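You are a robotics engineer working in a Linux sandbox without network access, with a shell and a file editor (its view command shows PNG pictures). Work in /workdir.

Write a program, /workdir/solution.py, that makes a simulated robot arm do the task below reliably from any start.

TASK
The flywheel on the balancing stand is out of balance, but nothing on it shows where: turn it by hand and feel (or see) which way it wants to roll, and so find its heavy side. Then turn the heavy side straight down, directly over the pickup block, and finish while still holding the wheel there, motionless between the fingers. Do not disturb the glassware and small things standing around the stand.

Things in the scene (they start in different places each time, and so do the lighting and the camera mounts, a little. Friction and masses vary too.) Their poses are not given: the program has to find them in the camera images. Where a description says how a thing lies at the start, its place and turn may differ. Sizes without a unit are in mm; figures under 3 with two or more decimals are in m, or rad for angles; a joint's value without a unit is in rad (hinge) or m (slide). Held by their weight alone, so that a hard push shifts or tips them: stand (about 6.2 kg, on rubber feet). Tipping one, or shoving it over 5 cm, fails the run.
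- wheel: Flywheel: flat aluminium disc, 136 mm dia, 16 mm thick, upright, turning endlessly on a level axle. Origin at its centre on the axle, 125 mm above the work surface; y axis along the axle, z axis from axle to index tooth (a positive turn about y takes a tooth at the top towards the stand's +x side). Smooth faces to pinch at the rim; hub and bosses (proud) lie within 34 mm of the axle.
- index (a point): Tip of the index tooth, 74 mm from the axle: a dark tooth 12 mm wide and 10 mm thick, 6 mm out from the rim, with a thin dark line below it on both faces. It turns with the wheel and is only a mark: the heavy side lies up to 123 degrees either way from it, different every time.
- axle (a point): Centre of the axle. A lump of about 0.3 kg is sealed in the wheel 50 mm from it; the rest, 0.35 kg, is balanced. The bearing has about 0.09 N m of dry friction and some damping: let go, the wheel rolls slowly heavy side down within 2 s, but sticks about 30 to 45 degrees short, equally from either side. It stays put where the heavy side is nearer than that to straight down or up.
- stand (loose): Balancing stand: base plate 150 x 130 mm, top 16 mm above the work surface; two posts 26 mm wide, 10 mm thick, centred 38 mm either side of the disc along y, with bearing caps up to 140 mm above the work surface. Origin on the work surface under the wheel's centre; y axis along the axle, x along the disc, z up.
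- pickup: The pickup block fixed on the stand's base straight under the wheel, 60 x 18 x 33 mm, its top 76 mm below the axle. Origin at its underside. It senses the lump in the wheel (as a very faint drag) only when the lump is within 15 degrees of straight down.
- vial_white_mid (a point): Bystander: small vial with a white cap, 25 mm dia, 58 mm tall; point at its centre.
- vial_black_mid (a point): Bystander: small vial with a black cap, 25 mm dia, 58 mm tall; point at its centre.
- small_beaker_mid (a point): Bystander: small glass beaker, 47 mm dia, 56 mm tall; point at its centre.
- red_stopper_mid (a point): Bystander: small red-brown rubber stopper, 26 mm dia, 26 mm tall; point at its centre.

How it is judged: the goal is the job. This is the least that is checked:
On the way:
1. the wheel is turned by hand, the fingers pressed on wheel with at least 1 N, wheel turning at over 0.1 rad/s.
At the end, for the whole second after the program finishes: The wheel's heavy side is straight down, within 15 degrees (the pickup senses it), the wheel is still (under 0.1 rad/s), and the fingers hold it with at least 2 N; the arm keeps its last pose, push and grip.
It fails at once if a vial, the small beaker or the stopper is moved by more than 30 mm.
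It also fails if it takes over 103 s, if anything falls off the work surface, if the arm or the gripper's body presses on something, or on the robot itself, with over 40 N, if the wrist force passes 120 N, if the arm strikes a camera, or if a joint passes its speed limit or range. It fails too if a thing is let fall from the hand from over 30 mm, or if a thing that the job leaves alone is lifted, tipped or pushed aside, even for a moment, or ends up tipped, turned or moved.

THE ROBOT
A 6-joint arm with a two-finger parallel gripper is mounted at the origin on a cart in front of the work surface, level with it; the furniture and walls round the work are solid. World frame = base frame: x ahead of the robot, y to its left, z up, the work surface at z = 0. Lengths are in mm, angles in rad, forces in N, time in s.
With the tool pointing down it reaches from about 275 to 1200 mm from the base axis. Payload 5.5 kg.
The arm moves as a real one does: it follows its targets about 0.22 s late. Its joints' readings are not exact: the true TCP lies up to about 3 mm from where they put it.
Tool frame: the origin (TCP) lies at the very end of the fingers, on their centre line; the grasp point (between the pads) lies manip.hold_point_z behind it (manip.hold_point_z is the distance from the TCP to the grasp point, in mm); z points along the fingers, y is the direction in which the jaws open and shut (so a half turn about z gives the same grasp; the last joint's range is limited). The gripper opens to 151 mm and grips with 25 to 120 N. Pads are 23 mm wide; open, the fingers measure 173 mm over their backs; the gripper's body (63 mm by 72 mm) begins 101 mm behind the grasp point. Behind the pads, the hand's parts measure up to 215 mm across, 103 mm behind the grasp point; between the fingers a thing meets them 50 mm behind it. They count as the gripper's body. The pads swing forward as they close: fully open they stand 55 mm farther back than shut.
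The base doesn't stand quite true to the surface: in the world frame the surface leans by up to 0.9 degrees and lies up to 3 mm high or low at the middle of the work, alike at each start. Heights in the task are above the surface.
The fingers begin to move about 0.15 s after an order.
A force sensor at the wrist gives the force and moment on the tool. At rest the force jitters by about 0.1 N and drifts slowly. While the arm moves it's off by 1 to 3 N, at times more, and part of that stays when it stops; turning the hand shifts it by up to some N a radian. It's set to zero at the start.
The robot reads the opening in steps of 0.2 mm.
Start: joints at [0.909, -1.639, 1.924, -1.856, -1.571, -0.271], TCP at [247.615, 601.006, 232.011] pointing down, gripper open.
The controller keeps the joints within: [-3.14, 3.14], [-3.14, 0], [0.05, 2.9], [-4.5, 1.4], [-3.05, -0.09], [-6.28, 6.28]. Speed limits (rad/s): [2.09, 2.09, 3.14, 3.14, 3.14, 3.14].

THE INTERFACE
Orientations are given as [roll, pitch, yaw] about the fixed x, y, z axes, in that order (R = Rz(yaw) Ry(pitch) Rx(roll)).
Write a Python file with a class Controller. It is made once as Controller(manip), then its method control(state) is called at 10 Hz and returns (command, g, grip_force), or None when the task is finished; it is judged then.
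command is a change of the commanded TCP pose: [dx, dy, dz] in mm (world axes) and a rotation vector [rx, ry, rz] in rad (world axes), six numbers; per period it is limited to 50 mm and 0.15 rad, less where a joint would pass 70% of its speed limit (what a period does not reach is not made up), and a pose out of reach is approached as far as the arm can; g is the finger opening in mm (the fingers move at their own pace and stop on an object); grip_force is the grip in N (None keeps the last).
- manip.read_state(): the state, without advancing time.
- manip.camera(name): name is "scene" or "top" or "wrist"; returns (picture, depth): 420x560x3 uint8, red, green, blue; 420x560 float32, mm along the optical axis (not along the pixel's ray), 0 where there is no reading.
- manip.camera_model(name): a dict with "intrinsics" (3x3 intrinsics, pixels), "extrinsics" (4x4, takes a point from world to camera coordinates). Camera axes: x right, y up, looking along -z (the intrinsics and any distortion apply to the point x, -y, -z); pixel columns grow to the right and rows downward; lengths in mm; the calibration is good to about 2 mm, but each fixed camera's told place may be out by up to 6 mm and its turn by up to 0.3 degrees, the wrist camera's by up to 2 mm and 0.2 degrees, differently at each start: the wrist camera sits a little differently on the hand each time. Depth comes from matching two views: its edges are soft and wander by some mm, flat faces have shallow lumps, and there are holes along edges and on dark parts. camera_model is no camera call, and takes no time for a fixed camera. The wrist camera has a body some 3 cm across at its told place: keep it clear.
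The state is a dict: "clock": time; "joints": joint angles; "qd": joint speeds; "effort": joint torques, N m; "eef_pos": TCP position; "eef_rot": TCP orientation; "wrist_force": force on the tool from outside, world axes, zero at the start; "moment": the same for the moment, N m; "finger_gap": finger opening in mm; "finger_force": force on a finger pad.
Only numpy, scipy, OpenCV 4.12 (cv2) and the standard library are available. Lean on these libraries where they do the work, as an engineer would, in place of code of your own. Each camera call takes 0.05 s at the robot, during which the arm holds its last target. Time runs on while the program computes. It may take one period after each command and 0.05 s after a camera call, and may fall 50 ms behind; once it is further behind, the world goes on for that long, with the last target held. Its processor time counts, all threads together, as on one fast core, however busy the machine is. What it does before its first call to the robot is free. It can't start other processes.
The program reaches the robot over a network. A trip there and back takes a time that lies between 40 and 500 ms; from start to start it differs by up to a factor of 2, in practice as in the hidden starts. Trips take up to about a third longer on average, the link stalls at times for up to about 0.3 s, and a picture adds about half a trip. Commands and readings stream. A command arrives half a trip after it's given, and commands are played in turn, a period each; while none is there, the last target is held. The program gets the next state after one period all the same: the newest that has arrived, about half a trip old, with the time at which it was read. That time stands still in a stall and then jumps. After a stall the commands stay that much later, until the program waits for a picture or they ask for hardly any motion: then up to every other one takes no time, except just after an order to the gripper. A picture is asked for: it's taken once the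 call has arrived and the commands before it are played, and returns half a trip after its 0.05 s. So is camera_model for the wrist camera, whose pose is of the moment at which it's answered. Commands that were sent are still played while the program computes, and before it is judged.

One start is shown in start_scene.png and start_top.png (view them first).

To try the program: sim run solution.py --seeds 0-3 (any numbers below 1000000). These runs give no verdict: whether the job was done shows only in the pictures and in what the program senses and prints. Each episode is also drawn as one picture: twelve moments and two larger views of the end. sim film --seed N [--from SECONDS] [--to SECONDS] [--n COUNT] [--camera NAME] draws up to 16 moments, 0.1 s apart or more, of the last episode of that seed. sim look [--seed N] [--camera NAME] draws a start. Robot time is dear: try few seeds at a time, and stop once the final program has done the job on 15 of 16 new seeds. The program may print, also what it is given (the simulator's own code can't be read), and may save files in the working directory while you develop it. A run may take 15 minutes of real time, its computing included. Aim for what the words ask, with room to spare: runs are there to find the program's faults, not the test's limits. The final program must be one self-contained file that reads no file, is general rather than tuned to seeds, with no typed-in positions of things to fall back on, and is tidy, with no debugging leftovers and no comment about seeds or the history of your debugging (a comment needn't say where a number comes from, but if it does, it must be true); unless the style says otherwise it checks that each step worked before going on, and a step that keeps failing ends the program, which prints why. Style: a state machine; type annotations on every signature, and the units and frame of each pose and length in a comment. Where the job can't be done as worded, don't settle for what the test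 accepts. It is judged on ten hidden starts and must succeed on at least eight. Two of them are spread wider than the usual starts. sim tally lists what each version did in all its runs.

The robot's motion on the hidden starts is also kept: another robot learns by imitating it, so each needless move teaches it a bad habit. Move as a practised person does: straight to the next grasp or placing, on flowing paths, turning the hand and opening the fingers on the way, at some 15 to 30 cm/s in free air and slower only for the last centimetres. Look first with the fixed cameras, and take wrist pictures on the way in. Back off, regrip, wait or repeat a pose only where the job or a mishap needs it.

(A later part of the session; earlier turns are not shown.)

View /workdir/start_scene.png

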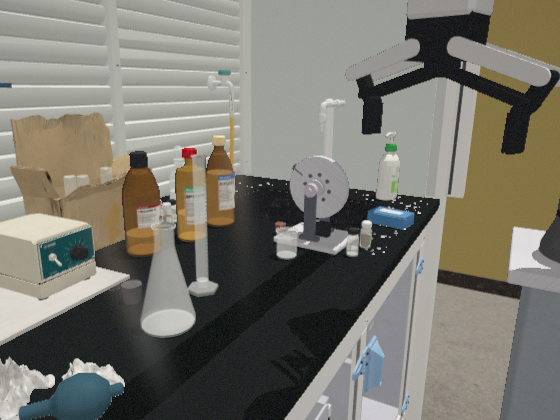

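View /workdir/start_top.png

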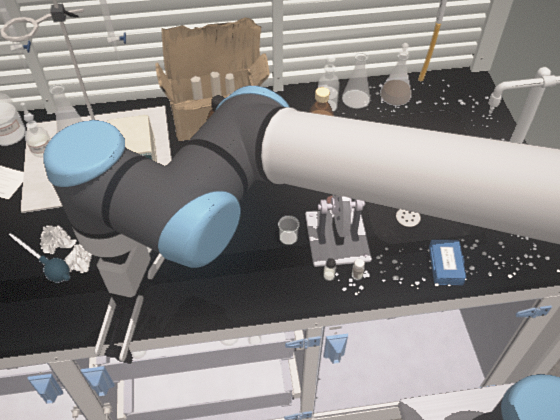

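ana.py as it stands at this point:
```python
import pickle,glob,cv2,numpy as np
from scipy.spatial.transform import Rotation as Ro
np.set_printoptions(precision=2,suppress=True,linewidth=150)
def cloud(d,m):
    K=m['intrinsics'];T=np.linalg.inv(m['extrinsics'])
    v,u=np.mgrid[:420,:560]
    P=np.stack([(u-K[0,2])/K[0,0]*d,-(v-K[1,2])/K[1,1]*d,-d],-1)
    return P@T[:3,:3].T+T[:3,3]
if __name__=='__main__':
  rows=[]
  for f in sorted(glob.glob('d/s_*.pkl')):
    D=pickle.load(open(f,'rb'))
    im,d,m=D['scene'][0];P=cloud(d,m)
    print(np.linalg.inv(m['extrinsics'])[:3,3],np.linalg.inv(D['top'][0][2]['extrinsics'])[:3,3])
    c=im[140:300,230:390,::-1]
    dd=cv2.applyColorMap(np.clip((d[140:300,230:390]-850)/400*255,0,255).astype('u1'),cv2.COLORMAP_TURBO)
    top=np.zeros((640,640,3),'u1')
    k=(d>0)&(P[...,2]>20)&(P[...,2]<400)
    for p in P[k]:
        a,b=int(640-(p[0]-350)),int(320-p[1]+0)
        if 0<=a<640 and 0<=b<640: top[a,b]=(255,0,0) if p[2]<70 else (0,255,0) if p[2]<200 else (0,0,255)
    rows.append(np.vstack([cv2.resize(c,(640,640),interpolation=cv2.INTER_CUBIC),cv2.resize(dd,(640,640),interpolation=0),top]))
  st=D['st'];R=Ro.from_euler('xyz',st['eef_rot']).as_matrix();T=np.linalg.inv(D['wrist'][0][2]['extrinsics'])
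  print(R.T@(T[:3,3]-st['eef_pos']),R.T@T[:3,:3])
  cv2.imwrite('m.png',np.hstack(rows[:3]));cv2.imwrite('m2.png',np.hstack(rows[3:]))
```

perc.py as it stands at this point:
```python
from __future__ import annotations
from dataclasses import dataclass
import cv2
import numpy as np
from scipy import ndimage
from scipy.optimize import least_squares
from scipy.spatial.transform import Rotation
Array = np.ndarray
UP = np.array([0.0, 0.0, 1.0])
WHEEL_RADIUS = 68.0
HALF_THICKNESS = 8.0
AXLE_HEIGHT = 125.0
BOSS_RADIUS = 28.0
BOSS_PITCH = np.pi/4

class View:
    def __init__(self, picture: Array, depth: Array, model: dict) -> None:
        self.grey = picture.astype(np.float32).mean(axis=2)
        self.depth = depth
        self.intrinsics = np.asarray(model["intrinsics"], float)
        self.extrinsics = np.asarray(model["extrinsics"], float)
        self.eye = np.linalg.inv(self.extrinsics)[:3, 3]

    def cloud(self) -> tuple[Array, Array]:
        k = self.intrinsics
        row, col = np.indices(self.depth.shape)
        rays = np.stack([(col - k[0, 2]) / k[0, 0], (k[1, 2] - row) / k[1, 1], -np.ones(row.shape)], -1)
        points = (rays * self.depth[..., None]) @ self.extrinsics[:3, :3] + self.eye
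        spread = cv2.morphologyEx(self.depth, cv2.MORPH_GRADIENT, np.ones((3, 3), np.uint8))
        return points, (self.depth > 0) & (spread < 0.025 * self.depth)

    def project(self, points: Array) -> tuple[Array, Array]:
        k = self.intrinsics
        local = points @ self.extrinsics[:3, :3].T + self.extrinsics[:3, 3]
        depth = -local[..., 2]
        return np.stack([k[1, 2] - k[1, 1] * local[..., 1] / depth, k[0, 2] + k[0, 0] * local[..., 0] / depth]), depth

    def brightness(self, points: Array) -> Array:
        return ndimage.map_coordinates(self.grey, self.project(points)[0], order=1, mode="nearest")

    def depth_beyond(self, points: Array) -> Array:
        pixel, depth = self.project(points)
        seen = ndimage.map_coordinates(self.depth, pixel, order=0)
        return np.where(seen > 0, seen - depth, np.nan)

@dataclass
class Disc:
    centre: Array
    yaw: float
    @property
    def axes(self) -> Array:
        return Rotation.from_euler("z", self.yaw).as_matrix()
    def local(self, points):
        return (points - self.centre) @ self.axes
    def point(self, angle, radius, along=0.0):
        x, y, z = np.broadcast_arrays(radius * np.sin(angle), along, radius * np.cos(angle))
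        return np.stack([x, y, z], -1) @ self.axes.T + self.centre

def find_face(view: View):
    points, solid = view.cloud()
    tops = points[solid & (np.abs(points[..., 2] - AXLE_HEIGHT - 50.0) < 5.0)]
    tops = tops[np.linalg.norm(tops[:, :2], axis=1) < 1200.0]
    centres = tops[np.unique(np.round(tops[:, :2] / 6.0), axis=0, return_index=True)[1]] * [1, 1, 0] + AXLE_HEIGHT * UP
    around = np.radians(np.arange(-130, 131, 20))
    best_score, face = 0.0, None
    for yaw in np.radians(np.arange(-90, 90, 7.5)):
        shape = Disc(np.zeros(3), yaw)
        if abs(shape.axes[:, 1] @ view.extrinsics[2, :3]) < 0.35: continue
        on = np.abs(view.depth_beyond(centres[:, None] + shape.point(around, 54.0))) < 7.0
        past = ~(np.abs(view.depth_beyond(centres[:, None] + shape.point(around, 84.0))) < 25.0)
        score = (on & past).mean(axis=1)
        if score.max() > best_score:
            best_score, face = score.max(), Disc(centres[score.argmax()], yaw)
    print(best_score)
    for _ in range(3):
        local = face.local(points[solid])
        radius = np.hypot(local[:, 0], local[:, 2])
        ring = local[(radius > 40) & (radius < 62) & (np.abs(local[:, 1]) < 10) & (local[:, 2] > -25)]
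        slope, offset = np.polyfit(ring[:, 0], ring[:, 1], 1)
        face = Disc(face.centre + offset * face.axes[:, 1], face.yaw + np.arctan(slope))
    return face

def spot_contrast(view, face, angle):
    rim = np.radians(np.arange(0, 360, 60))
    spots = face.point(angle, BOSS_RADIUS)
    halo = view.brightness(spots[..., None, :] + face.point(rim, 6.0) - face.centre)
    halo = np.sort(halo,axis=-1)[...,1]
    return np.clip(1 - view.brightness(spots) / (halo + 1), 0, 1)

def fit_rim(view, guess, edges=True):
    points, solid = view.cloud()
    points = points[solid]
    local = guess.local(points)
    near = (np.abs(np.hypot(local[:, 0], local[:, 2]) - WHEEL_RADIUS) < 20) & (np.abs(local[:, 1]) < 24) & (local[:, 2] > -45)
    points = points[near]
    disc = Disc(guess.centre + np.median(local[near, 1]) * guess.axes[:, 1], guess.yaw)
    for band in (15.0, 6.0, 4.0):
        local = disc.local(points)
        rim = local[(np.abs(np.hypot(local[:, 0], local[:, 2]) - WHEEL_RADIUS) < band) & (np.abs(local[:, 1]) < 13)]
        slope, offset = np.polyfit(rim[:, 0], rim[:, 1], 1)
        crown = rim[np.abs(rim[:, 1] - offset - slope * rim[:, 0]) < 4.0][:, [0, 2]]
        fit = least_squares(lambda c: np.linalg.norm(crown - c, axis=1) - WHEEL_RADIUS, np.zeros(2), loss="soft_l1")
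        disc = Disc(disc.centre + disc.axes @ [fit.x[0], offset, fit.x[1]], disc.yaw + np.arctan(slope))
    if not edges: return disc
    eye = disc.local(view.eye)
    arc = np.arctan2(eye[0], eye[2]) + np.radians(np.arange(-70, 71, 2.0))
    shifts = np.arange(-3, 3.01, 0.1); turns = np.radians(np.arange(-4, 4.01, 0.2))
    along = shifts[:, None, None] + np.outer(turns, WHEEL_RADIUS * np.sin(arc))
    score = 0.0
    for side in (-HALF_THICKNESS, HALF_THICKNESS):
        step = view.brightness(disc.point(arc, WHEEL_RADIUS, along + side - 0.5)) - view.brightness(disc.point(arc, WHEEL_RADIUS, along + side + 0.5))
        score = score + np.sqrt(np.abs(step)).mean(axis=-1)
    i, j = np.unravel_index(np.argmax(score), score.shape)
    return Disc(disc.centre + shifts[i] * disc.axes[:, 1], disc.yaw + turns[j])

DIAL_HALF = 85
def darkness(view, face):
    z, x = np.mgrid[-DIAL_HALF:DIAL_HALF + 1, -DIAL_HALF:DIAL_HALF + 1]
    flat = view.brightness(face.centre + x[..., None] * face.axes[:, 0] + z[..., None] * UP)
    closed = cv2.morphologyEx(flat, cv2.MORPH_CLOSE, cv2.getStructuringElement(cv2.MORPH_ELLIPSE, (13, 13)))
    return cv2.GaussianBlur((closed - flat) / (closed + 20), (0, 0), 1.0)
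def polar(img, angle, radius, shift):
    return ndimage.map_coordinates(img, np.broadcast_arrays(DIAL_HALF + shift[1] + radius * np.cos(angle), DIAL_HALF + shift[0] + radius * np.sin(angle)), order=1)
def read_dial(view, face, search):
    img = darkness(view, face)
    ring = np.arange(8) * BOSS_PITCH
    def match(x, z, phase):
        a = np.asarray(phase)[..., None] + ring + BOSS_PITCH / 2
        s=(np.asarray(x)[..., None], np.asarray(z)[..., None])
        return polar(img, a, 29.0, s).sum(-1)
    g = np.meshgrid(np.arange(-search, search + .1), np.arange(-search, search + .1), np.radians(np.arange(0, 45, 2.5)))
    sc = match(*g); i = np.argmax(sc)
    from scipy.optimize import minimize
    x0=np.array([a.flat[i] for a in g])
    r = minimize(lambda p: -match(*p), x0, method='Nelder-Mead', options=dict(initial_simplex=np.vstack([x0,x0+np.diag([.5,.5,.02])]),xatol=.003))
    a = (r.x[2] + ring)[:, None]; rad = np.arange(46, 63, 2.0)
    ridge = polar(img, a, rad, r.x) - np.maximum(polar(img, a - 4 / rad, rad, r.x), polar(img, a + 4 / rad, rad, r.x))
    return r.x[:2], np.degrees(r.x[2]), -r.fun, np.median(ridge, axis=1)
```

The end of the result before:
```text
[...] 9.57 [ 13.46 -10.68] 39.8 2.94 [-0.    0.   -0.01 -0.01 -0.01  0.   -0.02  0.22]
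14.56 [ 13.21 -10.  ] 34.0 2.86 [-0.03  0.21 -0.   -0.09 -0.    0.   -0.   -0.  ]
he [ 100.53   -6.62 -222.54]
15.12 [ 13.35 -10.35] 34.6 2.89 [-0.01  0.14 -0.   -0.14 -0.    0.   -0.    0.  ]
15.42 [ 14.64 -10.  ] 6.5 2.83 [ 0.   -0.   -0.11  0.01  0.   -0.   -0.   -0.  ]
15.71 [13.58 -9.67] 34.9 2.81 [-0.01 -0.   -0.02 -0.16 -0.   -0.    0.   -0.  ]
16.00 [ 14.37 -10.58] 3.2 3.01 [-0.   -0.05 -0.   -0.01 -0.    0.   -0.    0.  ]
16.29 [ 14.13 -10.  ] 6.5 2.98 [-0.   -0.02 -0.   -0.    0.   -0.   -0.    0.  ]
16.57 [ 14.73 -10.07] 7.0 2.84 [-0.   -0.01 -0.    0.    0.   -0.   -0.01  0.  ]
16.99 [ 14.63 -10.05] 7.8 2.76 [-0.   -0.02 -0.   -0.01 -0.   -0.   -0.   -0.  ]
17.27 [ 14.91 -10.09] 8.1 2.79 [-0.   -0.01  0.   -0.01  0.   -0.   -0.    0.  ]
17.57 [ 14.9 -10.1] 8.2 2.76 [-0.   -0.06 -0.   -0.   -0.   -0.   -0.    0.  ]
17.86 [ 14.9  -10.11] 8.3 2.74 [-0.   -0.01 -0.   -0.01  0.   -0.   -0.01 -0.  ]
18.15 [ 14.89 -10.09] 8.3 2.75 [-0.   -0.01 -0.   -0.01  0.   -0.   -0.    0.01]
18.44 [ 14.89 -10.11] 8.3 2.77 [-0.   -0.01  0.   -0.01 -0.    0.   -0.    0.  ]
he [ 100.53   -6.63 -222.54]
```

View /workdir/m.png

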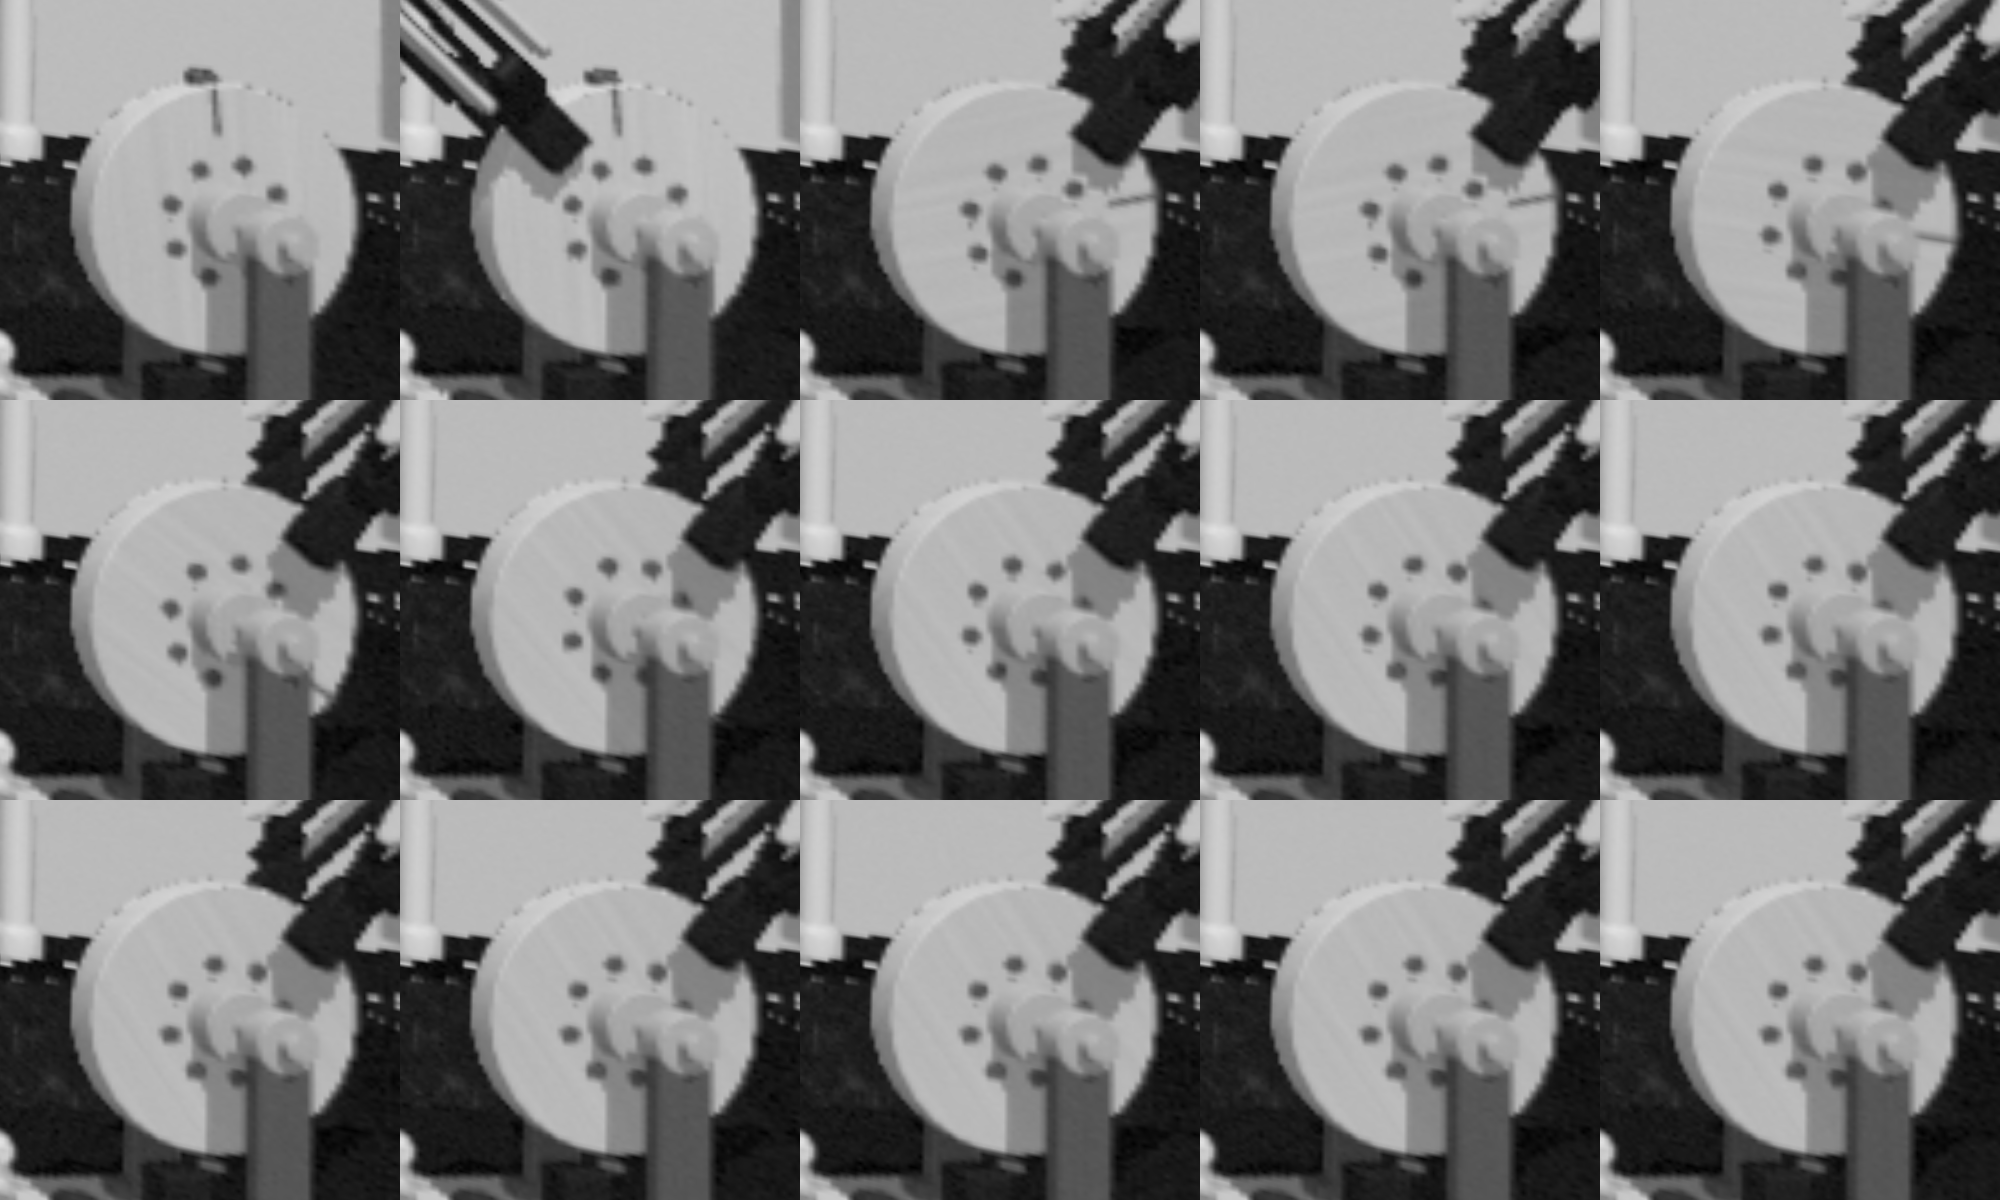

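```bash
cd /workdir; cat > t5.py <<'E'
from ana import *
from perc import *
def grain(v,F,r):
    x,z=np.mgrid[-64:65:2.,-64:65:2.];k=(np.hypot(x,z)>37)&(np.hypot(x,z)<61);x=x[k]+r[0][0];z=z[k]+r[0][1]
    P=F.centre+x[:,None]*F.axes[:,0]+z[:,None]*UP
    out=[]
    b=v.brightness(P);med=np.median(b)
    ring=v.brightness(P[:,None]+F.point(np.arange(12)*np.pi/6,7.)-F.centre)
    ok=np.ptp(np.c_[ring,b],axis=1)<.1*med
    P=P[ok&(b>.6*med)]
    for a in np.radians(r[1]+np.arange(4)*45):
        u=F.point(a,1.)-F.centre;w=F.point(a+np.pi/2,1.)-F.centre
        def ridge(Q): return v.brightness(Q)-.5*(v.brightness(Q+3*w)+v.brightness(Q-3*w))
        A,B=ridge(P+5*u),ridge(P-5*u)
        out.append(np.mean(np.tanh(A/2)*np.tanh(B/2))/np.mean(np.tanh(A/2)**2))
    return len(P),np.array(out)
for f in sorted(glob.glob('d/s_*.pkl')):
    D=pickle.load(open(f,'rb'));v=View(*D['scene'][0]);F=find_face(v);r=read_dial(v,F,15);print(np.argmax(r[3])%4,r[3].max(),grain(v,F,r))
D=pickle.load(open(max(glob.glob('d/w_*.pkl'),key=__import__('os').path.getmtime),'rb'));F=Disc(*D['F'])
for c,im,d,m,st in D['pics']:
    if c=='scene':
        v=View(im,d,m);r=read_dial(v,F,15);print('%.1f'%r[1],grain(v,F,r))
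E
python3 t5.py
```

```text
1.0
2 0.2155245 (1151, array([-0.05,  0.06,  0.68,  0.1 ], dtype=float32))
0.7857142857142857
3 0.23288795 (1025, array([-0.01, -0.07, -0.09,  0.47], dtype=float32))
1.0
0 0.22330388 (1186, array([ 0.18,  0.08,  0.04, -0.11], dtype=float32))
1.0
0 0.18232928 (1180, array([0.54, 0.02, 0.01, 0.07], dtype=float32))
0.9285714285714286
2 0.18806884 (1193, array([0.02, 0.1 , 0.6 , 0.09], dtype=float32))
1.0
2 0.23841457 (1134, array([0.06, 0.14, 0.46, 0.08], dtype=float32))
40.0 (1025, array([-0.01, -0.07, -0.09,  0.47], dtype=float32))
39.8 (729, array([-0.02, -0.02, -0.12,  0.5 ], dtype=float32))
34.0 (833, array([-0.05,  0.65, -0.1 ,  0.01], dtype=float32))
34.6 (837, array([-0.12,  0.62, -0.06, -0.02], dtype=float32))
6.5 (853, array([-0.01, -0.13,  0.62, -0.17], dtype=float32))
34.9 (874, array([ 0.02, -0.12,  0.65, -0.1 ], dtype=float32))
3.2 (862, array([-0.17, -0.  , -0.11,  0.66], dtype=float32))
6.5 (867, array([-0.18, -0.01, -0.16,  0.66], dtype=float32))
7.0 (861, array([-0.2 , -0.02, -0.16,  0.63], dtype=float32))
7.8 (866, array([-0.16, -0.04, -0.15,  0.65], dtype=float32))
8.1 (866, array([-0.2 ,  0.01, -0.2 ,  0.61], dtype=float32))
8.2 (865, array([-0.14, -0.04, -0.16,  0.69], dtype=float32))
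8.3 (859, array([-0.13,  0.01, -0.11,  0.71], dtype=float32))
8.3 (859, array([-0.15,  0.  , -0.15,  0.66], dtype=float32))
8.3 (865, array([-0.13, -0.05, -0.16,  0.64], dtype=float32))
```

```bash
cd /workdir; cat > solution.py <<'E'
"""Find the heavy side of a flywheel, turn it straight down and hold it there.

The hand pinches the rim, turns the wheel and lets go, and the scene camera watches it roll.
Bearing friction stops the wheel equally short of heavy-side-down from either side, so the hand
makes it roll in once from each side and then turns it to midway between the two resting angles.

Units: mm, rad, N, s.  Frames:
  world  the robot's base frame, z up.
  disc   origin on the axle, x along the disc and away from the robot, y along the axle, z up.
  tool   origin at the TCP, z along the fingers, y along the jaws' travel.
Angles round the wheel (the tooth's angle, the hand's tilt) are about disc y, from disc z.
"""

from __future__ import annotations

from collections import Counter
from collections.abc import Callable, Generator
from dataclasses import dataclass
from enum import Enum, auto
from typing import Any

import cv2
import numpy as np
from scipy import ndimage
from scipy.optimize import least_squares, minimize
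from scipy.spatial.transform import Rotation

Array = np.ndarray
Command = tuple[Array, float, float]  # pose change (mm and rad, world), opening (mm), grip (N)
Motion = Generator[Command, None, None]

PERIOD = 0.1  # s
TIME_LIMIT = 95.0  # s
MAX_MISHAPS = 3  # per state
UP = np.array([0.0, 0.0, 1.0])  # world

# The wheel: mm, disc frame, unless noted.
WHEEL_RADIUS = 68.0
HALF_THICKNESS = 8.0
AXLE_HEIGHT = 125.0  # mm, world z
BOSS_RADIUS = 29.0  # ring of eight dark bosses; the index line points midway between two
BOSS_ANGLES = np.arange(8) * np.pi / 4  # rad
LINE_RADII = np.arange(46.0, 63.0, 2.0)  # along the index line

# The hand.
GRIP_RADIUS = 46.0  # mm from the axle to the TCP while pinching
VIEW_RADIUS = 112.0  # mm from the axle to the TCP for the wrist picture
VIEW_TILT = np.radians(-20.0)
WRIST_LENGTH = 400.0  # mm from the TCP back to the arm's wrist centre, along tool z
WRIST_MIN_REACH = 300.0  # mm from the base axis; any nearer, the arm folds up too tightly
CLEARANCE = 30.0  # mm kept between the hand and things behind the stand
MAX_TILT = np.radians(60.0)
OPEN_GAP = 32.0  # mm; the wheel rolls freely
FEEL_GAP = 19.0  # mm; a pad touches only if the hand is well off centre
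PINCH_GAP = 15.4  # mm; a light pinch, so that the pads give before the stand does
PINCH_FORCE = 9.0  # N on a pad
GRIP_LIMIT = 25.0  # N
PAD_STIFFNESS = 11.0  # N on a pad per mm of ordered opening
SIDE_STIFFNESS = 7.5  # N per mm of the hand's offset along the axle
GIVE = 0.06  # mm/s per N: how the hand yields to loads that do not turn the wheel
FORCE_NOISE = 2.0  # N
BUMP_FORCE = 15.0  # N, with the fingers open
BIND_FORCE = 40.0  # N, while turning the wheel

# Cruising speeds.
AIR_SPEED = 280.0  # mm/s
AIR_RATE = 1.25  # rad/s
SWING_RATE = np.radians(50.0)  # rad/s round the wheel, fingers open
TURN_RATE = np.radians(32.0)  # rad/s round the wheel, pinching

# The test.  The wheel stays put within about 45 degrees of heavy side down or up.
FIRST_TURN = np.radians(90.0)  # carries the heavy side out of either of those zones
CROSSING_TURN = np.radians(100.0)  # carries it from one edge of the lower zone past the other
EXTRA_TURN = np.radians(50.0)  # when the wheel did not roll
REST_SPAN = np.radians([45.0, 110.0])  # believable angle between the two resting places
ROLL_ANGLE = np.radians(4.0)  # least movement that counts as rolling
STILL_ANGLE = np.radians(1.0)  # most movement between two pictures of a resting wheel
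ROLL_START_TIME = 1.2  # s
ROLL_TIME = 2.5  # s
AIM_TOLERANCE = np.radians(3.0)


class Mishap(Exception):
    """A step did not work."""


def wrap(angle: Array | float) -> Array | float:
    """The same angle within +-pi (rad)."""
    return (angle + np.pi) % (2 * np.pi) - np.pi


# ---------------------------------------------------------------- geometry


@dataclass
class Pose:
    """A pose of the tool."""

    position: Array  # mm, world
    rotation: Rotation  # tool to world

    @staticmethod
    def measured(state: dict[str, Any]) -> Pose:
        return Pose(np.array(state["eef_pos"], float), Rotation.from_euler("xyz", state["eef_rot"]))

    def change_to(self, other: Pose) -> Array:
        """Shift (mm) and rotation vector (rad), world axes, that lead to the other pose."""
        return np.r_[other.position - self.position, (other.rotation * self.rotation.inv()).as_rotvec()]

    def changed_by(self, change: Array) -> Pose:
        return Pose(self.position + change[:3], Rotation.from_rotvec(change[3:]) * self.rotation)


@dataclass
class Disc:
    """An upright disc frame: the wheel's middle plane or one of its faces."""

    centre: Array  # mm, world
    yaw: float  # rad about world z

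    @property
    def axes(self) -> Array:
        """Rotation matrix from disc to world."""
        return Rotation.from_euler("z", self.yaw).as_matrix()

    def local(self, points: Array) -> Array:
        """World points in the disc frame (mm)."""
        return (points - self.centre) @ self.axes

    def spoke(self, angle: Array | float, radius: Array | float, along: Array | float = 0.0) -> Array:
        """World vectors (mm) from the centre: out at an angle, and along the axle."""
        parts = np.broadcast_arrays(radius * np.sin(angle), along, radius * np.cos(angle))
        return np.stack(parts, axis=-1) @ self.axes.T

    def moved(self, shift: Array | list[float], turn: float = 0.0) -> Disc:
        """This frame shifted (mm, disc axes) and turned about z (rad)."""
        return Disc(self.centre + self.axes @ shift, self.yaw + turn)

    def hand_pose(self, tilt: float, radius: float) -> Pose:
        """The hand pointing at the axle, jaws along it, wrist camera on the robot's side."""
        rotation = Rotation.from_euler("yz", [np.pi + tilt, self.yaw])
        return Pose(self.centre + self.spoke(tilt, radius), rotation)


def progress(cruise_time: float, ramp_time: float) -> Array:
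    """Share of a move done after each period: a steady cruise between smooth ramps (times in s)."""
    cruise = np.ones(max(1, int(np.ceil(cruise_time / PERIOD))))
    speed = np.convolve(cruise, np.hanning(round(ramp_time / PERIOD) + 3)[1:-1])
    return np.cumsum(speed) / speed.sum()


# ---------------------------------------------------------------- vision


class View:
    """One picture with its depth and calibration."""

    def __init__(self, picture: Array, depth: Array, intrinsics: Array, extrinsics: Array) -> None:
        self.grey = picture.astype(np.float32).mean(axis=2)
        self.depth = depth  # mm along the optical axis
        self.intrinsics = np.asarray(intrinsics, float)
        self.extrinsics = np.asarray(extrinsics, float)  # world to camera, mm
        self.eye = np.linalg.inv(self.extrinsics)[:3, 3]  # mm, world

    def cloud(self) -> Array:
        """Surface points (mm, world), without those smeared across depth edges."""
        spread = cv2.morphologyEx(self.depth, cv2.MORPH_GRADIENT, np.ones((3, 3), np.uint8))
        row, col = np.nonzero((self.depth > 0) & (spread < 0.025 * self.depth))
        k = self.intrinsics
        rays = np.c_[(col - k[0, 2]) / k[0, 0], (k[1, 2] - row) / k[1, 1], -np.ones(len(row))]
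        return (rays * self.depth[row, col, None]) @ self.extrinsics[:3, :3] + self.eye

    def project(self, points: Array) -> tuple[Array, Array]:
        """Pixel rows and columns, and depths (mm), of world points (mm)."""
        local = points @ self.extrinsics[:3, :3].T + self.extrinsics[:3, 3]
        k, depth = self.intrinsics, -local[..., 2]
        row = k[1, 2] - k[1, 1] * local[..., 1] / depth
        col = k[0, 2] + k[0, 0] * local[..., 0] / depth
        return np.stack([row, col]), depth

    def brightness(self, points: Array) -> Array:
        """Grey level seen at world points (mm)."""
        return ndimage.map_coordinates(self.grey, self.project(points)[0], order=1, mode="nearest")

    def touches(self, points: Array, tolerance: float) -> Array:
        """Whether the surface seen lies within the tolerance (mm) of each world point (mm)."""
        pixels, depth = self.project(points)
        return np.abs(ndimage.map_coordinates(self.depth, pixels, order=0) - depth) < tolerance


def find_face(view: View, cloud: Array) -> Disc:
    """The wheel's near face: an upright, flat, round surface at the axle's height."""
    upper = cloud[(np.abs(cloud[:, 2] - AXLE_HEIGHT - 50.0) < 5.0) & (np.hypot(*cloud[:, :2].T) < 1200.0)]
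    centres = upper[np.unique(np.round(upper[:, :2] / 5.0), axis=0, return_index=True)[1]]
    if len(centres) == 0:
        raise Mishap("nothing stands as high as the wheel")
    centres[:, 2] = AXLE_HEIGHT
    around = np.radians(np.arange(-130.0, 131.0, 20.0))
    best, face = 0.0, Disc(centres[0], 0.0)
    for yaw in np.radians(np.arange(-75.0, 76.0, 7.5)):
        shape = Disc(np.zeros(3), yaw)
        if abs(shape.axes[:, 1] @ view.extrinsics[2, :3]) < 0.35:
            continue  # seen edge on, anything would fit
        inside = view.touches(centres[:, None] + shape.spoke(around, WHEEL_RADIUS - 18.0), 8.0)
        outside = view.touches(centres[:, None] + shape.spoke(around, WHEEL_RADIUS + 20.0), 25.0)
        score = (inside & ~outside).mean(axis=1)
        if score.max() > best:
            best, face = score.max(), Disc(centres[score.argmax()], yaw)
    if best < 0.55:
        raise Mishap("the wheel is not to be seen")
    face = fit_plane(face, cloud)
    return fit_plane(fit_bosses(view, face, 20.0)[0], cloud)


def fit_plane(face: Disc, cloud: Array) -> Disc:
    """The face laid onto the surface points (mm, world) between the hub and the rim."""
    for band in (12.0, 6.0):  # mm
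        x, y, z = face.local(cloud).T
        flat = (np.abs(np.hypot(x, z) - 50.0) < 11.0) & (np.abs(y) < band) & (z > -20.0)
        if flat.sum() < 100:
            raise Mishap("too little of the wheel's face is in view")
        slope, offset = np.polyfit(x[flat], y[flat], 1)
        face = face.moved([0.0, offset, 0.0], np.arctan(slope))
    return face


def fit_bosses(view: View, face: Disc, search: float) -> tuple[Disc, float]:
    """The face centred on its ring of bosses (within search, mm) and the tooth's angle mod pi/4."""
    half = 60  # mm; the face is resampled at one pixel per mm
    z, x = np.mgrid[-half:half + 1, -half:half + 1]
    flat = view.brightness(face.centre + x[..., None] * face.axes[:, 0] + z[..., None] * UP)
    plain = cv2.morphologyEx(flat, cv2.MORPH_CLOSE, cv2.getStructuringElement(cv2.MORPH_ELLIPSE, (13, 13)))
    spots = cv2.GaussianBlur((plain - flat) / (plain + 20.0), (0, 0), 1.5)

    def misfit(ring: Array) -> Array:
        """Minus the darkness under a ring given as x, z (mm, disc) and phase (rad)."""
        ring_x, ring_z, phase = ring[..., None]
        angles = phase + BOSS_ANGLES + np.pi / 8
        pixels = [half + ring_z + BOSS_RADIUS * np.cos(angles), half + ring_x + BOSS_RADIUS * np.sin(angles)]
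        return -ndimage.map_coordinates(spots, pixels, order=1).sum(axis=-1)

    shifts = np.arange(-search, search + 0.1, 1.0)
    rings = np.reshape(np.meshgrid(shifts, shifts, np.radians(np.arange(0.0, 45.0, 3.0))), (3, -1))
    start = rings[:, misfit(rings).argmin()]
    simplex = np.vstack([start, start + np.diag([0.5, 0.5, 0.02])])
    fit = minimize(misfit, start, method="Nelder-Mead", options={"initial_simplex": simplex, "xatol": 0.003})
    if fit.fun > -0.7:
        raise Mishap("the wheel's bosses are not to be seen")
    return face.moved([fit.x[0], 0.0, fit.x[1]]), float(fit.x[2])


def line_evidence(view: View, face: Disc, angles: Array) -> Array:
    """For each angle: 1 if the index line shows there, 0 if bare face does, between if hidden."""
    spokes = angles[:, None]
    middle, left, right = (
        view.brightness(face.centre + face.spoke(spokes + side / LINE_RADII, LINE_RADII))
        for side in (0.0, -4.0, 4.0)  # mm across the line
    )
    contrast = np.median(1.0 - middle / (np.minimum(left, right) + 1.0), axis=1)
    hidden = (middle < 0.65 * np.median(middle)).mean(axis=1)
    return np.maximum(np.clip(contrast / 0.15, 0.0, 1.0), 0.3 * hidden)


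def grain_evidence(view: View, face: Disc, angles: Array) -> Array:
    """For each angle, how well (-1 to 1) the face's brushed grain runs that way.

    The grain is parallel to the index line, and still shows when a post or a finger hides the line.
    """
    x, z = np.mgrid[-60:61:2, -60:61:2].reshape(2, -1)  # mm, disc
    ring = np.abs(np.hypot(x, z) - 49.0) < 12.0
    points = face.centre + np.outer(x[ring], face.axes[:, 0]) + np.outer(z[ring], UP)  # mm, world
    patch = view.brightness(points[:, None] + face.spoke(np.arange(12) * np.pi / 6, 7.0))
    level = np.median(patch)
    points = points[(np.ptp(patch, axis=1) < 0.1 * level) & (patch.min(axis=1) > 0.6 * level)]
    if len(points) < 100:
        return np.zeros(len(angles))
    ends = points[:, None, None] + face.spoke(angles, np.array([[-5.0], [5.0]]))
    across = face.spoke(angles + np.pi / 2, 3.0)
    beside = (view.brightness(ends - across) + view.brightness(ends + across)) / 2
    streak = np.tanh((view.brightness(ends) - beside) / 2)
    return streak.prod(axis=1).mean(axis=0) / (np.mean(streak**2, axis=(0, 1)) + 1e-6)


def read_tooth(view: View, face: Disc, expected: float) -> float:
    """The tooth's angle (rad, within half a turn of the expected one)."""
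    face, phase = fit_bosses(view, face, 4.0)
    angles = phase + BOSS_ANGLES
    change = wrap(angles - expected)
    score = line_evidence(view, face, angles) + grain_evidence(view, face, angles) - 0.5 * (change / np.pi) ** 2
    return float(expected + change[score.argmax()])


def fit_rim(view: View, guess: Disc) -> Disc:
    """The wheel's middle plane from an edge-on view: its rim in depth, then the rim's two edges."""
    cloud = view.cloud()
    disc = guess
    cloud = cloud[np.linalg.norm(cloud - guess.centre, axis=1) < 1.5 * WHEEL_RADIUS]
    for band, width in ((20.0, 24.0), (12.0, 13.0), (5.0, 13.0), (4.0, 13.0)):  # mm, radial and axial
        x, y, z = disc.local(cloud).T
        rim = (np.abs(np.hypot(x, z) - WHEEL_RADIUS) < band) & (np.abs(y) < width) & (z > -30.0)
        if rim.sum() < 500:
            raise Mishap("the wrist camera does not see the wheel's rim")
        slope, offset = np.polyfit(x[rim], y[rim], 1)
        crown = np.c_[x, z][rim & (np.abs(y - offset - slope * x) < HALF_THICKNESS / 2)]

        def off_circle(centre: Array) -> Array:
            return np.linalg.norm(crown - centre, axis=1) - WHEEL_RADIUS

        centre_x, centre_z = least_squares(off_circle, np.zeros(2), loss="soft_l1").x
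        disc = disc.moved([centre_x, offset + slope * centre_x, centre_z], np.arctan(slope))

    eye = disc.local(view.eye)
    arc = np.arctan2(eye[0], eye[2]) + np.radians(np.arange(-70.0, 71.0, 2.0))
    shifts, turns = np.arange(-3.0, 3.05, 0.1), np.radians(np.arange(-4.0, 4.1, 0.2))
    middle = shifts[:, None, None] + np.outer(turns, WHEEL_RADIUS * np.sin(arc))  # mm, disc y
    sharpness = np.zeros((len(shifts), len(turns)))
    for side in (-HALF_THICKNESS, HALF_THICKNESS):
        one, other = (
            view.brightness(disc.centre + disc.spoke(arc, WHEEL_RADIUS, middle + side + step))
            for step in (-0.5, 0.5)
        )
        sharpness += np.sqrt(np.abs(one - other)).mean(axis=-1)
    shift, turn = np.unravel_index(sharpness.argmax(), sharpness.shape)
    disc = disc.moved([0.0, shifts[shift], 0.0], turns[turn])
    if np.linalg.norm(disc.centre - guess.centre) > 25.0 or abs(disc.yaw - guess.yaw) > np.radians(10.0):
        raise Mishap("the wrist and scene cameras disagree about the wheel")
    return disc


def tilt_range(disc: Disc, cloud: Array) -> tuple[float, float]:
    """The tilts (rad) between which the hand works, bounded by the arm and by things behind the stand."""
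    tilts = np.linspace(0.0, -MAX_TILT, 61)
    wrists = disc.centre + disc.spoke(tilts, GRIP_RADIUS + WRIST_LENGTH)  # mm, world
    low = tilts[np.logical_and.accumulate(np.hypot(*wrists[:, :2].T) > WRIST_MIN_REACH)].min(initial=0.0)

    x, y, z = disc.local(cloud).T
    reach = np.hypot(x, z)
    near = (x > 0) & (np.abs(y) < 60.0 + CLEARANCE) & (reach > 100.0) & (reach < WRIST_LENGTH + 150.0)
    girth = np.where(reach[near] < 280.0, 36.0, 60.0) + CLEARANCE  # mm from tool z: gripper, wrist
    limits = np.sort(np.arctan2(x[near], z[near]) - np.arcsin(girth / reach[near]))
    high = limits[5:].min(initial=MAX_TILT)  # the first few may be stray depth readings

    if high - low < EXTRA_TURN:
        raise Mishap("there is no room to turn the wheel")
    span = min(high - low, CROSSING_TURN)
    low = float(np.clip(-span / 2, low, high - span))
    return low, low + span


# ---------------------------------------------------------------- the state machine


class State(Enum):
    LOOK = auto()  # find the wheel with the scene camera
    APPROACH = auto()  # fly to the wheel and measure it with the wrist camera
    ENTER = auto()  # straddle the rim and feel for its middle
    PINCH = auto()
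    TURN = auto()
    RELEASE = auto()  # let go and see which way the wheel rolls
    SWING = auto()  # move round the rim to where the next turn starts
    REST = auto()  # read where the wheel has stopped
    HOLD = auto()  # check that the wheel is held, heavy side down
    RETREAT = auto()  # after a mishap
    DONE = auto()


Step = Generator[Command, None, State]


class Controller:
    """Each state is a generator that yields one command per period and returns the next state."""

    def __init__(self, manip: Any) -> None:
        self.manip = manip
        self.state: dict[str, Any] = {}
        self.steps = self.run()

        self.target = Pose(np.zeros(3), Rotation.identity())  # commanded tool pose
        self.gap = OPEN_GAP  # mm, commanded
        self.tilt = VIEW_TILT  # rad, commanded, disc frame
        self.radius = VIEW_RADIUS  # mm from the axle to the commanded TCP
        self.tare = np.zeros(3)  # N, world: the wrist's reading with nothing touching
        self.at_wheel = False

        self.scene_model: dict[str, Array] = {}
        self.wrist_model: dict[str, Array] = {}  # its extrinsics lead from the tool frame, mm
        self.face = Disc(np.zeros(3), 0.0)  # the near face, where the scene camera puts it
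        self.disc = Disc(np.zeros(3), 0.0)  # the middle plane, where the hand finds it
        self.tilts = (0.0, 0.0)  # rad, lowest and highest

        self.tooth = 0.0  # rad, disc frame, as last seen
        self.turn_angle = FIRST_TURN  # rad, signed: the next turn by hand
        self.roll = 0  # sign of the last free roll
        self.roll_seen = 0.0  # s
        self.rests: dict[int, float] = {}  # sign of a roll -> tooth angle at which it ended, rad
        self.goal: float | None = None  # rad: tooth angle with the heavy side straight down

    def control(self, state: dict[str, Any]) -> Command | None:
        self.state = state
        if state["clock"] > TIME_LIMIT:
            print("Giving up: out of time.")
            return None
        return next(self.steps, None)

    def run(self) -> Motion:
        handlers: dict[State, Callable[[], Step]] = {
            State.LOOK: self.look,
            State.APPROACH: self.approach,
            State.ENTER: self.enter,
            State.PINCH: self.pinch,
            State.TURN: self.turn,
            State.RELEASE: self.release,
            State.SWING: self.swing,
            State.REST: self.rest,
            State.HOLD: self.hold,
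            State.RETREAT: self.retreat,
        }
        mishaps: Counter[State] = Counter()
        self.target = Pose.measured(self.state)
        self.calibrate()
        current = State.LOOK
        while current is not State.DONE:
            try:
                current = yield from handlers[current]()
            except Mishap as mishap:
                mishaps[current] += 1
                if mishaps[current] >= MAX_MISHAPS:
                    print(f"Giving up in {current.name}: {mishap}.")
                    return
                print(f"Starting over after {current.name}: {mishap}.")
                current = State.RETREAT

    # ------------------------------------------------------------ states

    def look(self) -> Step:
        view = self.scene_view()
        cloud = view.cloud()
        self.face = find_face(view, cloud)
        self.tooth = read_tooth(view, self.face, self.tooth)
        camera_side = np.sign(self.face.local(view.eye)[1])
        self.disc = self.face.moved([0.0, -camera_side * HALF_THICKNESS, 0.0])
        if not self.at_wheel:  # later the hand itself would pass for an obstacle
            self.tilts = tilt_range(self.disc, cloud)
        self.turn_angle, self.roll, self.rests, self.goal = FIRST_TURN, 0, {}, None
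        yield self.command(self.target)
        return State.APPROACH

    def approach(self) -> Step:
        self.at_wheel = True
        self.tilt, self.radius = VIEW_TILT, VIEW_RADIUS
        yield from self.glide(VIEW_TILT, VIEW_RADIUS, AIR_RATE, ramp_time=0.7)
        yield from self.wait(0.3)
        view = self.wrist_view()
        if self.tracking_error() > 3.0:
            yield from self.settle()
            view = self.wrist_view()
        self.tare = np.array(self.state["wrist_force"])
        self.disc = fit_rim(view, self.disc)
        self.face.yaw = self.disc.yaw
        return State.ENTER

    def enter(self) -> Step:
        yield from self.glide(self.tilts[0], GRIP_RADIUS, SWING_RATE, ramp_time=0.7)
        yield from self.wait(0.1)
        yield from self.move_fingers(FEEL_GAP)
        if self.state["finger_force"] > 0.4:
            push = self.side_force()
            self.shift_sideways(push / SIDE_STIFFNESS + np.sign(push) * (FEEL_GAP / 2 - HALF_THICKNESS))
        return State.PINCH

    def pinch(self) -> Step:
        yield from self.move_fingers(PINCH_GAP)
        yield from self.firm_up()
        self.shift_sideways(self.side_force() / SIDE_STIFFNESS)
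        return State.TURN

    def turn(self) -> Step:
        end = float(np.clip(self.tilt + self.turn_angle, *self.tilts))
        turned = yield from self.turn_wheel(end)
        if self.goal is not None:
            return State.HOLD
        self.turn_angle = float(np.copysign(EXTRA_TURN, turned))
        return State.RELEASE

    def release(self) -> Step:
        held_at = self.tooth
        self.roll = 0
        yield from self.move_fingers(OPEN_GAP)
        opened = self.state["clock"]
        while True:
            moved = self.watch()
            if abs(self.tooth - held_at) > ROLL_ANGLE:
                break
            if moved < STILL_ANGLE and self.state["clock"] - opened > ROLL_START_TIME:
                return State.SWING
            yield from self.wait(0.2)
        self.roll, self.roll_seen = int(np.sign(self.tooth - held_at)), self.state["clock"]
        # The heavy side's lowest place lies further on in the direction of the roll.
        self.turn_angle = self.roll * (CROSSING_TURN / 2 if -self.roll in self.rests else CROSSING_TURN)
        return State.SWING

    def swing(self) -> Step:
        low, high = self.tilts
        end = np.clip(self.tilt + self.turn_angle, low, high)
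        start = float(np.clip(end - self.turn_angle, low, high))
        if abs(start - self.tilt) > AIM_TOLERANCE:
            yield from self.glide(start, GRIP_RADIUS, SWING_RATE, ramp_time=0.6)
        return State.REST

    def rest(self) -> Step:
        while True:
            yield from self.wait(0.2)
            if self.watch() < STILL_ANGLE or self.state["clock"] - self.roll_seen > ROLL_TIME:
                break
        if self.tracking_error() > 3.0:
            yield from self.settle()
        self.tare = np.array(self.state["wrist_force"])
        if self.roll:
            self.rests[self.roll] = self.tooth
        if len(self.rests) == 2:
            span = wrap(self.rests[-1] - self.rests[1])
            if not REST_SPAN[0] < span < REST_SPAN[1]:
                raise Mishap(f"the wheel's two resting places lie {np.degrees(span):.0f} degrees apart")
            self.turn_angle = wrap(self.rests[1] + span / 2 - self.tooth)
            self.goal = self.tooth + self.turn_angle
        return State.PINCH

    def hold(self) -> Step:
        for _ in range(MAX_MISHAPS):
            yield from self.firm_up()
            error = self.goal - self.tooth
            if abs(error) < AIM_TOLERANCE:
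                print(
                    f"Holding the wheel with its heavy side {abs(np.degrees(error)):.1f} degrees from straight"
                    f" down; it lies {np.degrees(wrap(np.pi - self.goal)):.0f} degrees from the tooth."
                )
                return State.DONE
            yield from self.turn_wheel(float(np.clip(self.tilt + error, *self.tilts)))
        raise Mishap("the heavy side does not come straight down")

    def retreat(self) -> Step:
        yield from self.move_fingers(OPEN_GAP)
        yield from self.settle()
        if self.at_wheel:
            yield from self.glide(VIEW_TILT, VIEW_RADIUS, SWING_RATE, ramp_time=0.7, force_limit=np.inf)
            yield from self.settle()
        self.tare = np.array(self.state["wrist_force"])
        return State.LOOK

    # ------------------------------------------------------------ motions

    def command(self, pose: Pose) -> Command:
        change = self.target.change_to(pose)
        self.target = pose
        return change, self.gap, GRIP_LIMIT

    def wait(self, duration: float) -> Motion:
        """Keep the pose for a time (s)."""
        for _ in range(round(duration / PERIOD)):
            yield self.command(self.target)

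    def settle(self) -> Motion:
        """Let the arm stop, and carry on from where it really is."""
        yield from self.wait(1.0)
        while np.abs(self.state["qd"]).max() > 0.01:
            yield self.command(self.target)
        self.target = Pose.measured(self.state)

    def glide(
        self, tilt: float, radius: float, rate: float, ramp_time: float, force_limit: float = BUMP_FORCE
    ) -> Motion:
        """Move round the wheel to a tilt (rad) and radius (mm), turning at up to rate (rad/s).

        Any offset of the present pose from that path fades out along a straight line on the way.
        """
        first_tilt, first_radius = self.tilt, self.radius
        offset = self.disc.hand_pose(first_tilt, first_radius).change_to(self.target)
        whole = self.target.change_to(self.disc.hand_pose(tilt, radius))
        cruise_time = max(np.linalg.norm(whole[:3]) / AIR_SPEED, np.linalg.norm(whole[3:]) / rate)
        for share in progress(cruise_time, ramp_time):
            load = np.linalg.norm(self.force())
            if load > force_limit:
                raise Mishap(f"the hand met a force of {load:.0f} N")
            if self.gap < FEEL_GAP:
                self.give_way()
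            self.tilt = first_tilt + share * (tilt - first_tilt)
            self.radius = first_radius + share * (radius - first_radius)
            yield self.command(self.disc.hand_pose(self.tilt, self.radius).changed_by((1 - share) * offset))

    def turn_wheel(self, tilt: float) -> Generator[Command, None, float]:
        """Turn the pinched wheel until the hand is at a tilt (rad); returns the wheel's turn (rad)."""
        before, stroke = self.tooth, tilt - self.tilt
        yield from self.glide(tilt, GRIP_RADIUS, TURN_RATE, ramp_time=0.4, force_limit=BIND_FORCE)
        yield from self.wait(0.3)
        self.tooth = read_tooth(self.scene_view(), self.face, before + stroke)
        if abs(self.tooth - before - stroke) > np.radians(25.0):
            raise Mishap("the wheel did not follow the hand")
        return self.tooth - before

    def move_fingers(self, gap: float) -> Motion:
        """Order an opening (mm) and wait until the fingers are there, or press on the wheel."""
        closing = gap < self.gap
        self.gap = gap
        for _ in range(round(2.5 / PERIOD)):
            yield self.command(self.target)
            if abs(self.state["finger_gap"] - gap) < 1.0:
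                return
            if closing and self.state["finger_force"] > 2 * PINCH_FORCE:
                return
        raise Mishap(f"the fingers stopped at {self.state['finger_gap']:.0f} mm, not {gap:.0f} mm")

    def firm_up(self) -> Motion:
        """Close further until the pads press firmly on the wheel."""
        yield self.command(self.target)
        while self.state["finger_force"] < 0.7 * PINCH_FORCE:
            self.gap -= (PINCH_FORCE - self.state["finger_force"]) / PAD_STIFFNESS
            if self.gap < 1.5 * HALF_THICKNESS:
                raise Mishap("the wheel is not between the fingers")
            yield from self.wait(0.8)

    def shift_sideways(self, distance: float) -> None:
        """Correct the wheel's place along its axle (mm, disc y)."""
        self.disc = self.disc.moved([0.0, float(np.clip(distance, -5.0, 5.0)), 0.0])

    def give_way(self) -> None:
        """Move the centre of the hand's arc with any load along the axle or along the fingers."""
        directions = np.array([self.disc.axes[:, 1], Pose.measured(self.state).rotation.apply(UP)])  # world
        loads = directions @ self.force()
        loads -= np.clip(loads, -FORCE_NOISE, FORCE_NOISE)
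        self.disc = Disc(self.disc.centre + GIVE * PERIOD * loads @ directions, self.disc.yaw)

    # ------------------------------------------------------------ senses

    def calibrate(self) -> None:
        """Fetch the camera models while the arm stands still."""
        self.scene_model = self.manip.camera_model("scene")
        model = self.manip.camera_model("wrist")
        self.wrist_model = {**model, "extrinsics": model["extrinsics"] @ self.tool_to_world()}

    def tool_to_world(self) -> Array:
        """The measured tool pose as a 4x4 matrix (mm)."""
        pose, matrix = Pose.measured(self.state), np.eye(4)
        matrix[:3, :3], matrix[:3, 3] = pose.rotation.as_matrix(), pose.position
        return matrix

    def scene_view(self) -> View:
        picture, depth = self.manip.camera("scene")
        self.state = self.manip.read_state()
        return View(picture, depth, self.scene_model["intrinsics"], self.scene_model["extrinsics"])

    def wrist_view(self) -> View:
        picture, depth = self.manip.camera("wrist")
        self.state = self.manip.read_state()
        extrinsics = self.wrist_model["extrinsics"] @ np.linalg.inv(self.tool_to_world())
        return View(picture, depth, self.wrist_model["intrinsics"], extrinsics)

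    def watch(self) -> float:
        """Read the tooth's angle anew; returns how far it has moved (rad)."""
        before = self.tooth
        self.tooth = read_tooth(self.scene_view(), self.face, before)
        return abs(self.tooth - before)

    def tracking_error(self) -> float:
        """Distance from the measured to the commanded TCP (mm)."""
        return float(np.linalg.norm(self.state["eef_pos"] - self.target.position))

    def force(self) -> Array:
        """Force on the hand (N, world)."""
        return self.state["wrist_force"] - self.tare

    def side_force(self) -> float:
        """Force on the hand along the axle (N, disc y)."""
        return float(self.force() @ self.disc.axes[:, 1])
E
cat > dev.py <<'E'
import sys; sys.path.insert(0,'/workdir')
import pickle, numpy as np, solution as S
class Controller(S.Controller):
    def __init__(s,m):
        s.L=[];s.P=[];s.cur=''
        for n in 'look approach enter pinch turn release swing rest hold retreat'.split():
            def mk(n,f):
                def g():
                    s.cur=n
                    s.T.append('%s@%.1f(tooth %.1f tilt %.0f)'%(n,s.state['clock'],np.degrees(s.tooth),np.degrees(s.tilt)))
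                    return (yield from f())
                return g
            setattr(s,n,mk(n,getattr(s,n)))
        s.T=[]
        super().__init__(m)
    def scene_view(s):
        v=super().scene_view(); s.P.append(('scene',s.cur,s.state['clock'],v.grey,v.depth if len(s.P)==0 else None,v.intrinsics,v.extrinsics,s.face.centre,s.face.yaw,s.tooth)); return v
    def wrist_view(s):
        v=super().wrist_view(); s.P.append(('wrist',s.cur,s.state['clock'],v.grey,v.depth,v.intrinsics,v.extrinsics,s.disc.centre,s.disc.yaw,s.tooth)); return v
    def control(s,st):
        c=super().control(st)
        s.L.append((s.cur,st,s.gap,s.disc.centre.copy(),s.disc.yaw,s.tare))
        if c is None:
            print(' '.join(s.T)); name='%d_%d'%tuple(s.L[1][3][:2])
            print(name,'yaw %.1f'%np.degrees(s.disc.yaw),'tilts',np.degrees(s.tilts).round(),'rests',{k:round(float(np.degrees(v)),1) for k,v in s.rests.items()},'end tooth %.1f pad %.1f F'%(np.degrees(s.tooth),st['finger_force']),s.force().round(1),'qd %.3f'%abs(st['qd']).max())
            pickle.dump((s.L,s.P),open('/workdir/d/r_%s.pkl'%name,'wb'))
        return c
E
cat > log.py <<'E'
from ana import *
import sys,solution as S
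L,P=pickle.load(open('d/r_%s.pkl'%sys.argv[1],'rb'))
c0=None
for cur,st,g,c,yaw,tare in L[::int(sys.argv[2])]:
    if cur in('look','approach'):continue
    if c0 is None:c0=c
    W=S.Disc(c0,yaw);l=W.local(st['eef_pos']);t=np.arctan2(l[0],l[2]);R=W.axes@Ro.from_euler('y',t).as_matrix()
    print('%-7s %.2f g%.1f tilt %5.1f y %.2f r %.2f'%(cur,st['clock'],g,np.degrees(t),l[1],np.hypot(l[0],l[2])),((st['wrist_force']-tare)@R).round(1),'%.1f %.1f'%(st['finger_gap'],st['finger_force']),W.local(c).round(1))
E
cat > t6.py <<'E'
from ana import *
import solution as S,time
for f in sorted(glob.glob('d/s_*.pkl'))+sorted(glob.glob('d/w_*.pkl')):
    D=pickle.load(open(f,'rb'))
    im,d,m=D['scene'][0] if 'scene' in D else D['pics'][0][1:4]
    t=time.time();v=S.View(im,d,m['intrinsics'],m['extrinsics']);c=v.cloud();F=S.find_face(v,c);W=F.moved([0,-8,0]);t1=time.time();a=S.read_tooth(v,F,0)
    print(F.centre,'%.1f tooth %.1f'%(np.degrees(F.yaw),np.degrees(a)),np.degrees(S.tilt_range(W,c)),'%.2f %.3f'%(t1-t,time.time()-t1))
    for cam,im,d,m,st in D.get('pics',[]):
        v=S.View(im,d,m['intrinsics'],m['extrinsics'])
        if cam=='wrist':
            t=time.time();r=S.fit_rim(v,W);print('  ',W.local(r.centre),np.degrees(r.yaw),time.time()-t)
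        if cam=='scene': a=S.read_tooth(v,F,a);print('   %.1f'%np.degrees(a),end='')
    print()
E
python3 t6.py
```

```text
[548.35 357.76 120.76] 12.9 tooth -51.5 [-50.  50.] 0.19 0.041

[566.8  331.06 114.33] -11.9 tooth -5.0 [-50.  50.] 0.15 0.041

[552.84 235.49 126.29] 14.6 tooth 23.9 [-43.    51.49] 0.13 0.027

[605.44 279.69 125.86] 4.0 tooth 36.6 [-56.41  43.59] 0.12 0.029

[562.71 330.18 117.11] -3.7 tooth -59.1 [-50.  50.] 0.17 0.048

[525.78 286.53 125.89] 6.6 tooth -83.5 [-50.  50.] 0.15 0.048

[552.84 235.49 126.29] 14.6 tooth 23.9 [-43.    51.49] 0.16 0.043
   23.9   [-0.59 -3.32 -1.79] 14.281231113513469 0.15837979316711426
   26.5   [-0.41 -3.46 -2.22] 14.199567527239967 0.15370917320251465
   [-0.99 -2.45 -2.75] 13.952807333304946 0.15247845649719238
   26.5
[562.71 330.18 117.11] -3.7 tooth -59.1 [-50.  50.] 0.12 0.039
   -59.1   [-3.09  3.9   4.32] -2.640265091069576 0.19162869453430176
   -90.3   [-2.59  3.88  4.38] -2.6316706968879475 0.14830756187438965
   [-3.    3.9   4.56] -3.441242607345233 0.18625855445861816
   -90.2
[566.8  331.06 114.33] -11.9 tooth -5.0 [-50.  50.] 0.14 0.039
   -5.0   [-0.11  3.8   7.65] -13.46335228060796 0.1544497013092041
   -5.4   79.4   [0.93 4.39 7.5 ] -13.724215571853938 0.16586089134216309
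   79.4   97.5   125.2   137.3   141.6   142.5   142.5   142.7   142.6   142.9   142.5   142.6   [0.96 3.87 7.59] -14.325145064244536 0.1651902198791504
```

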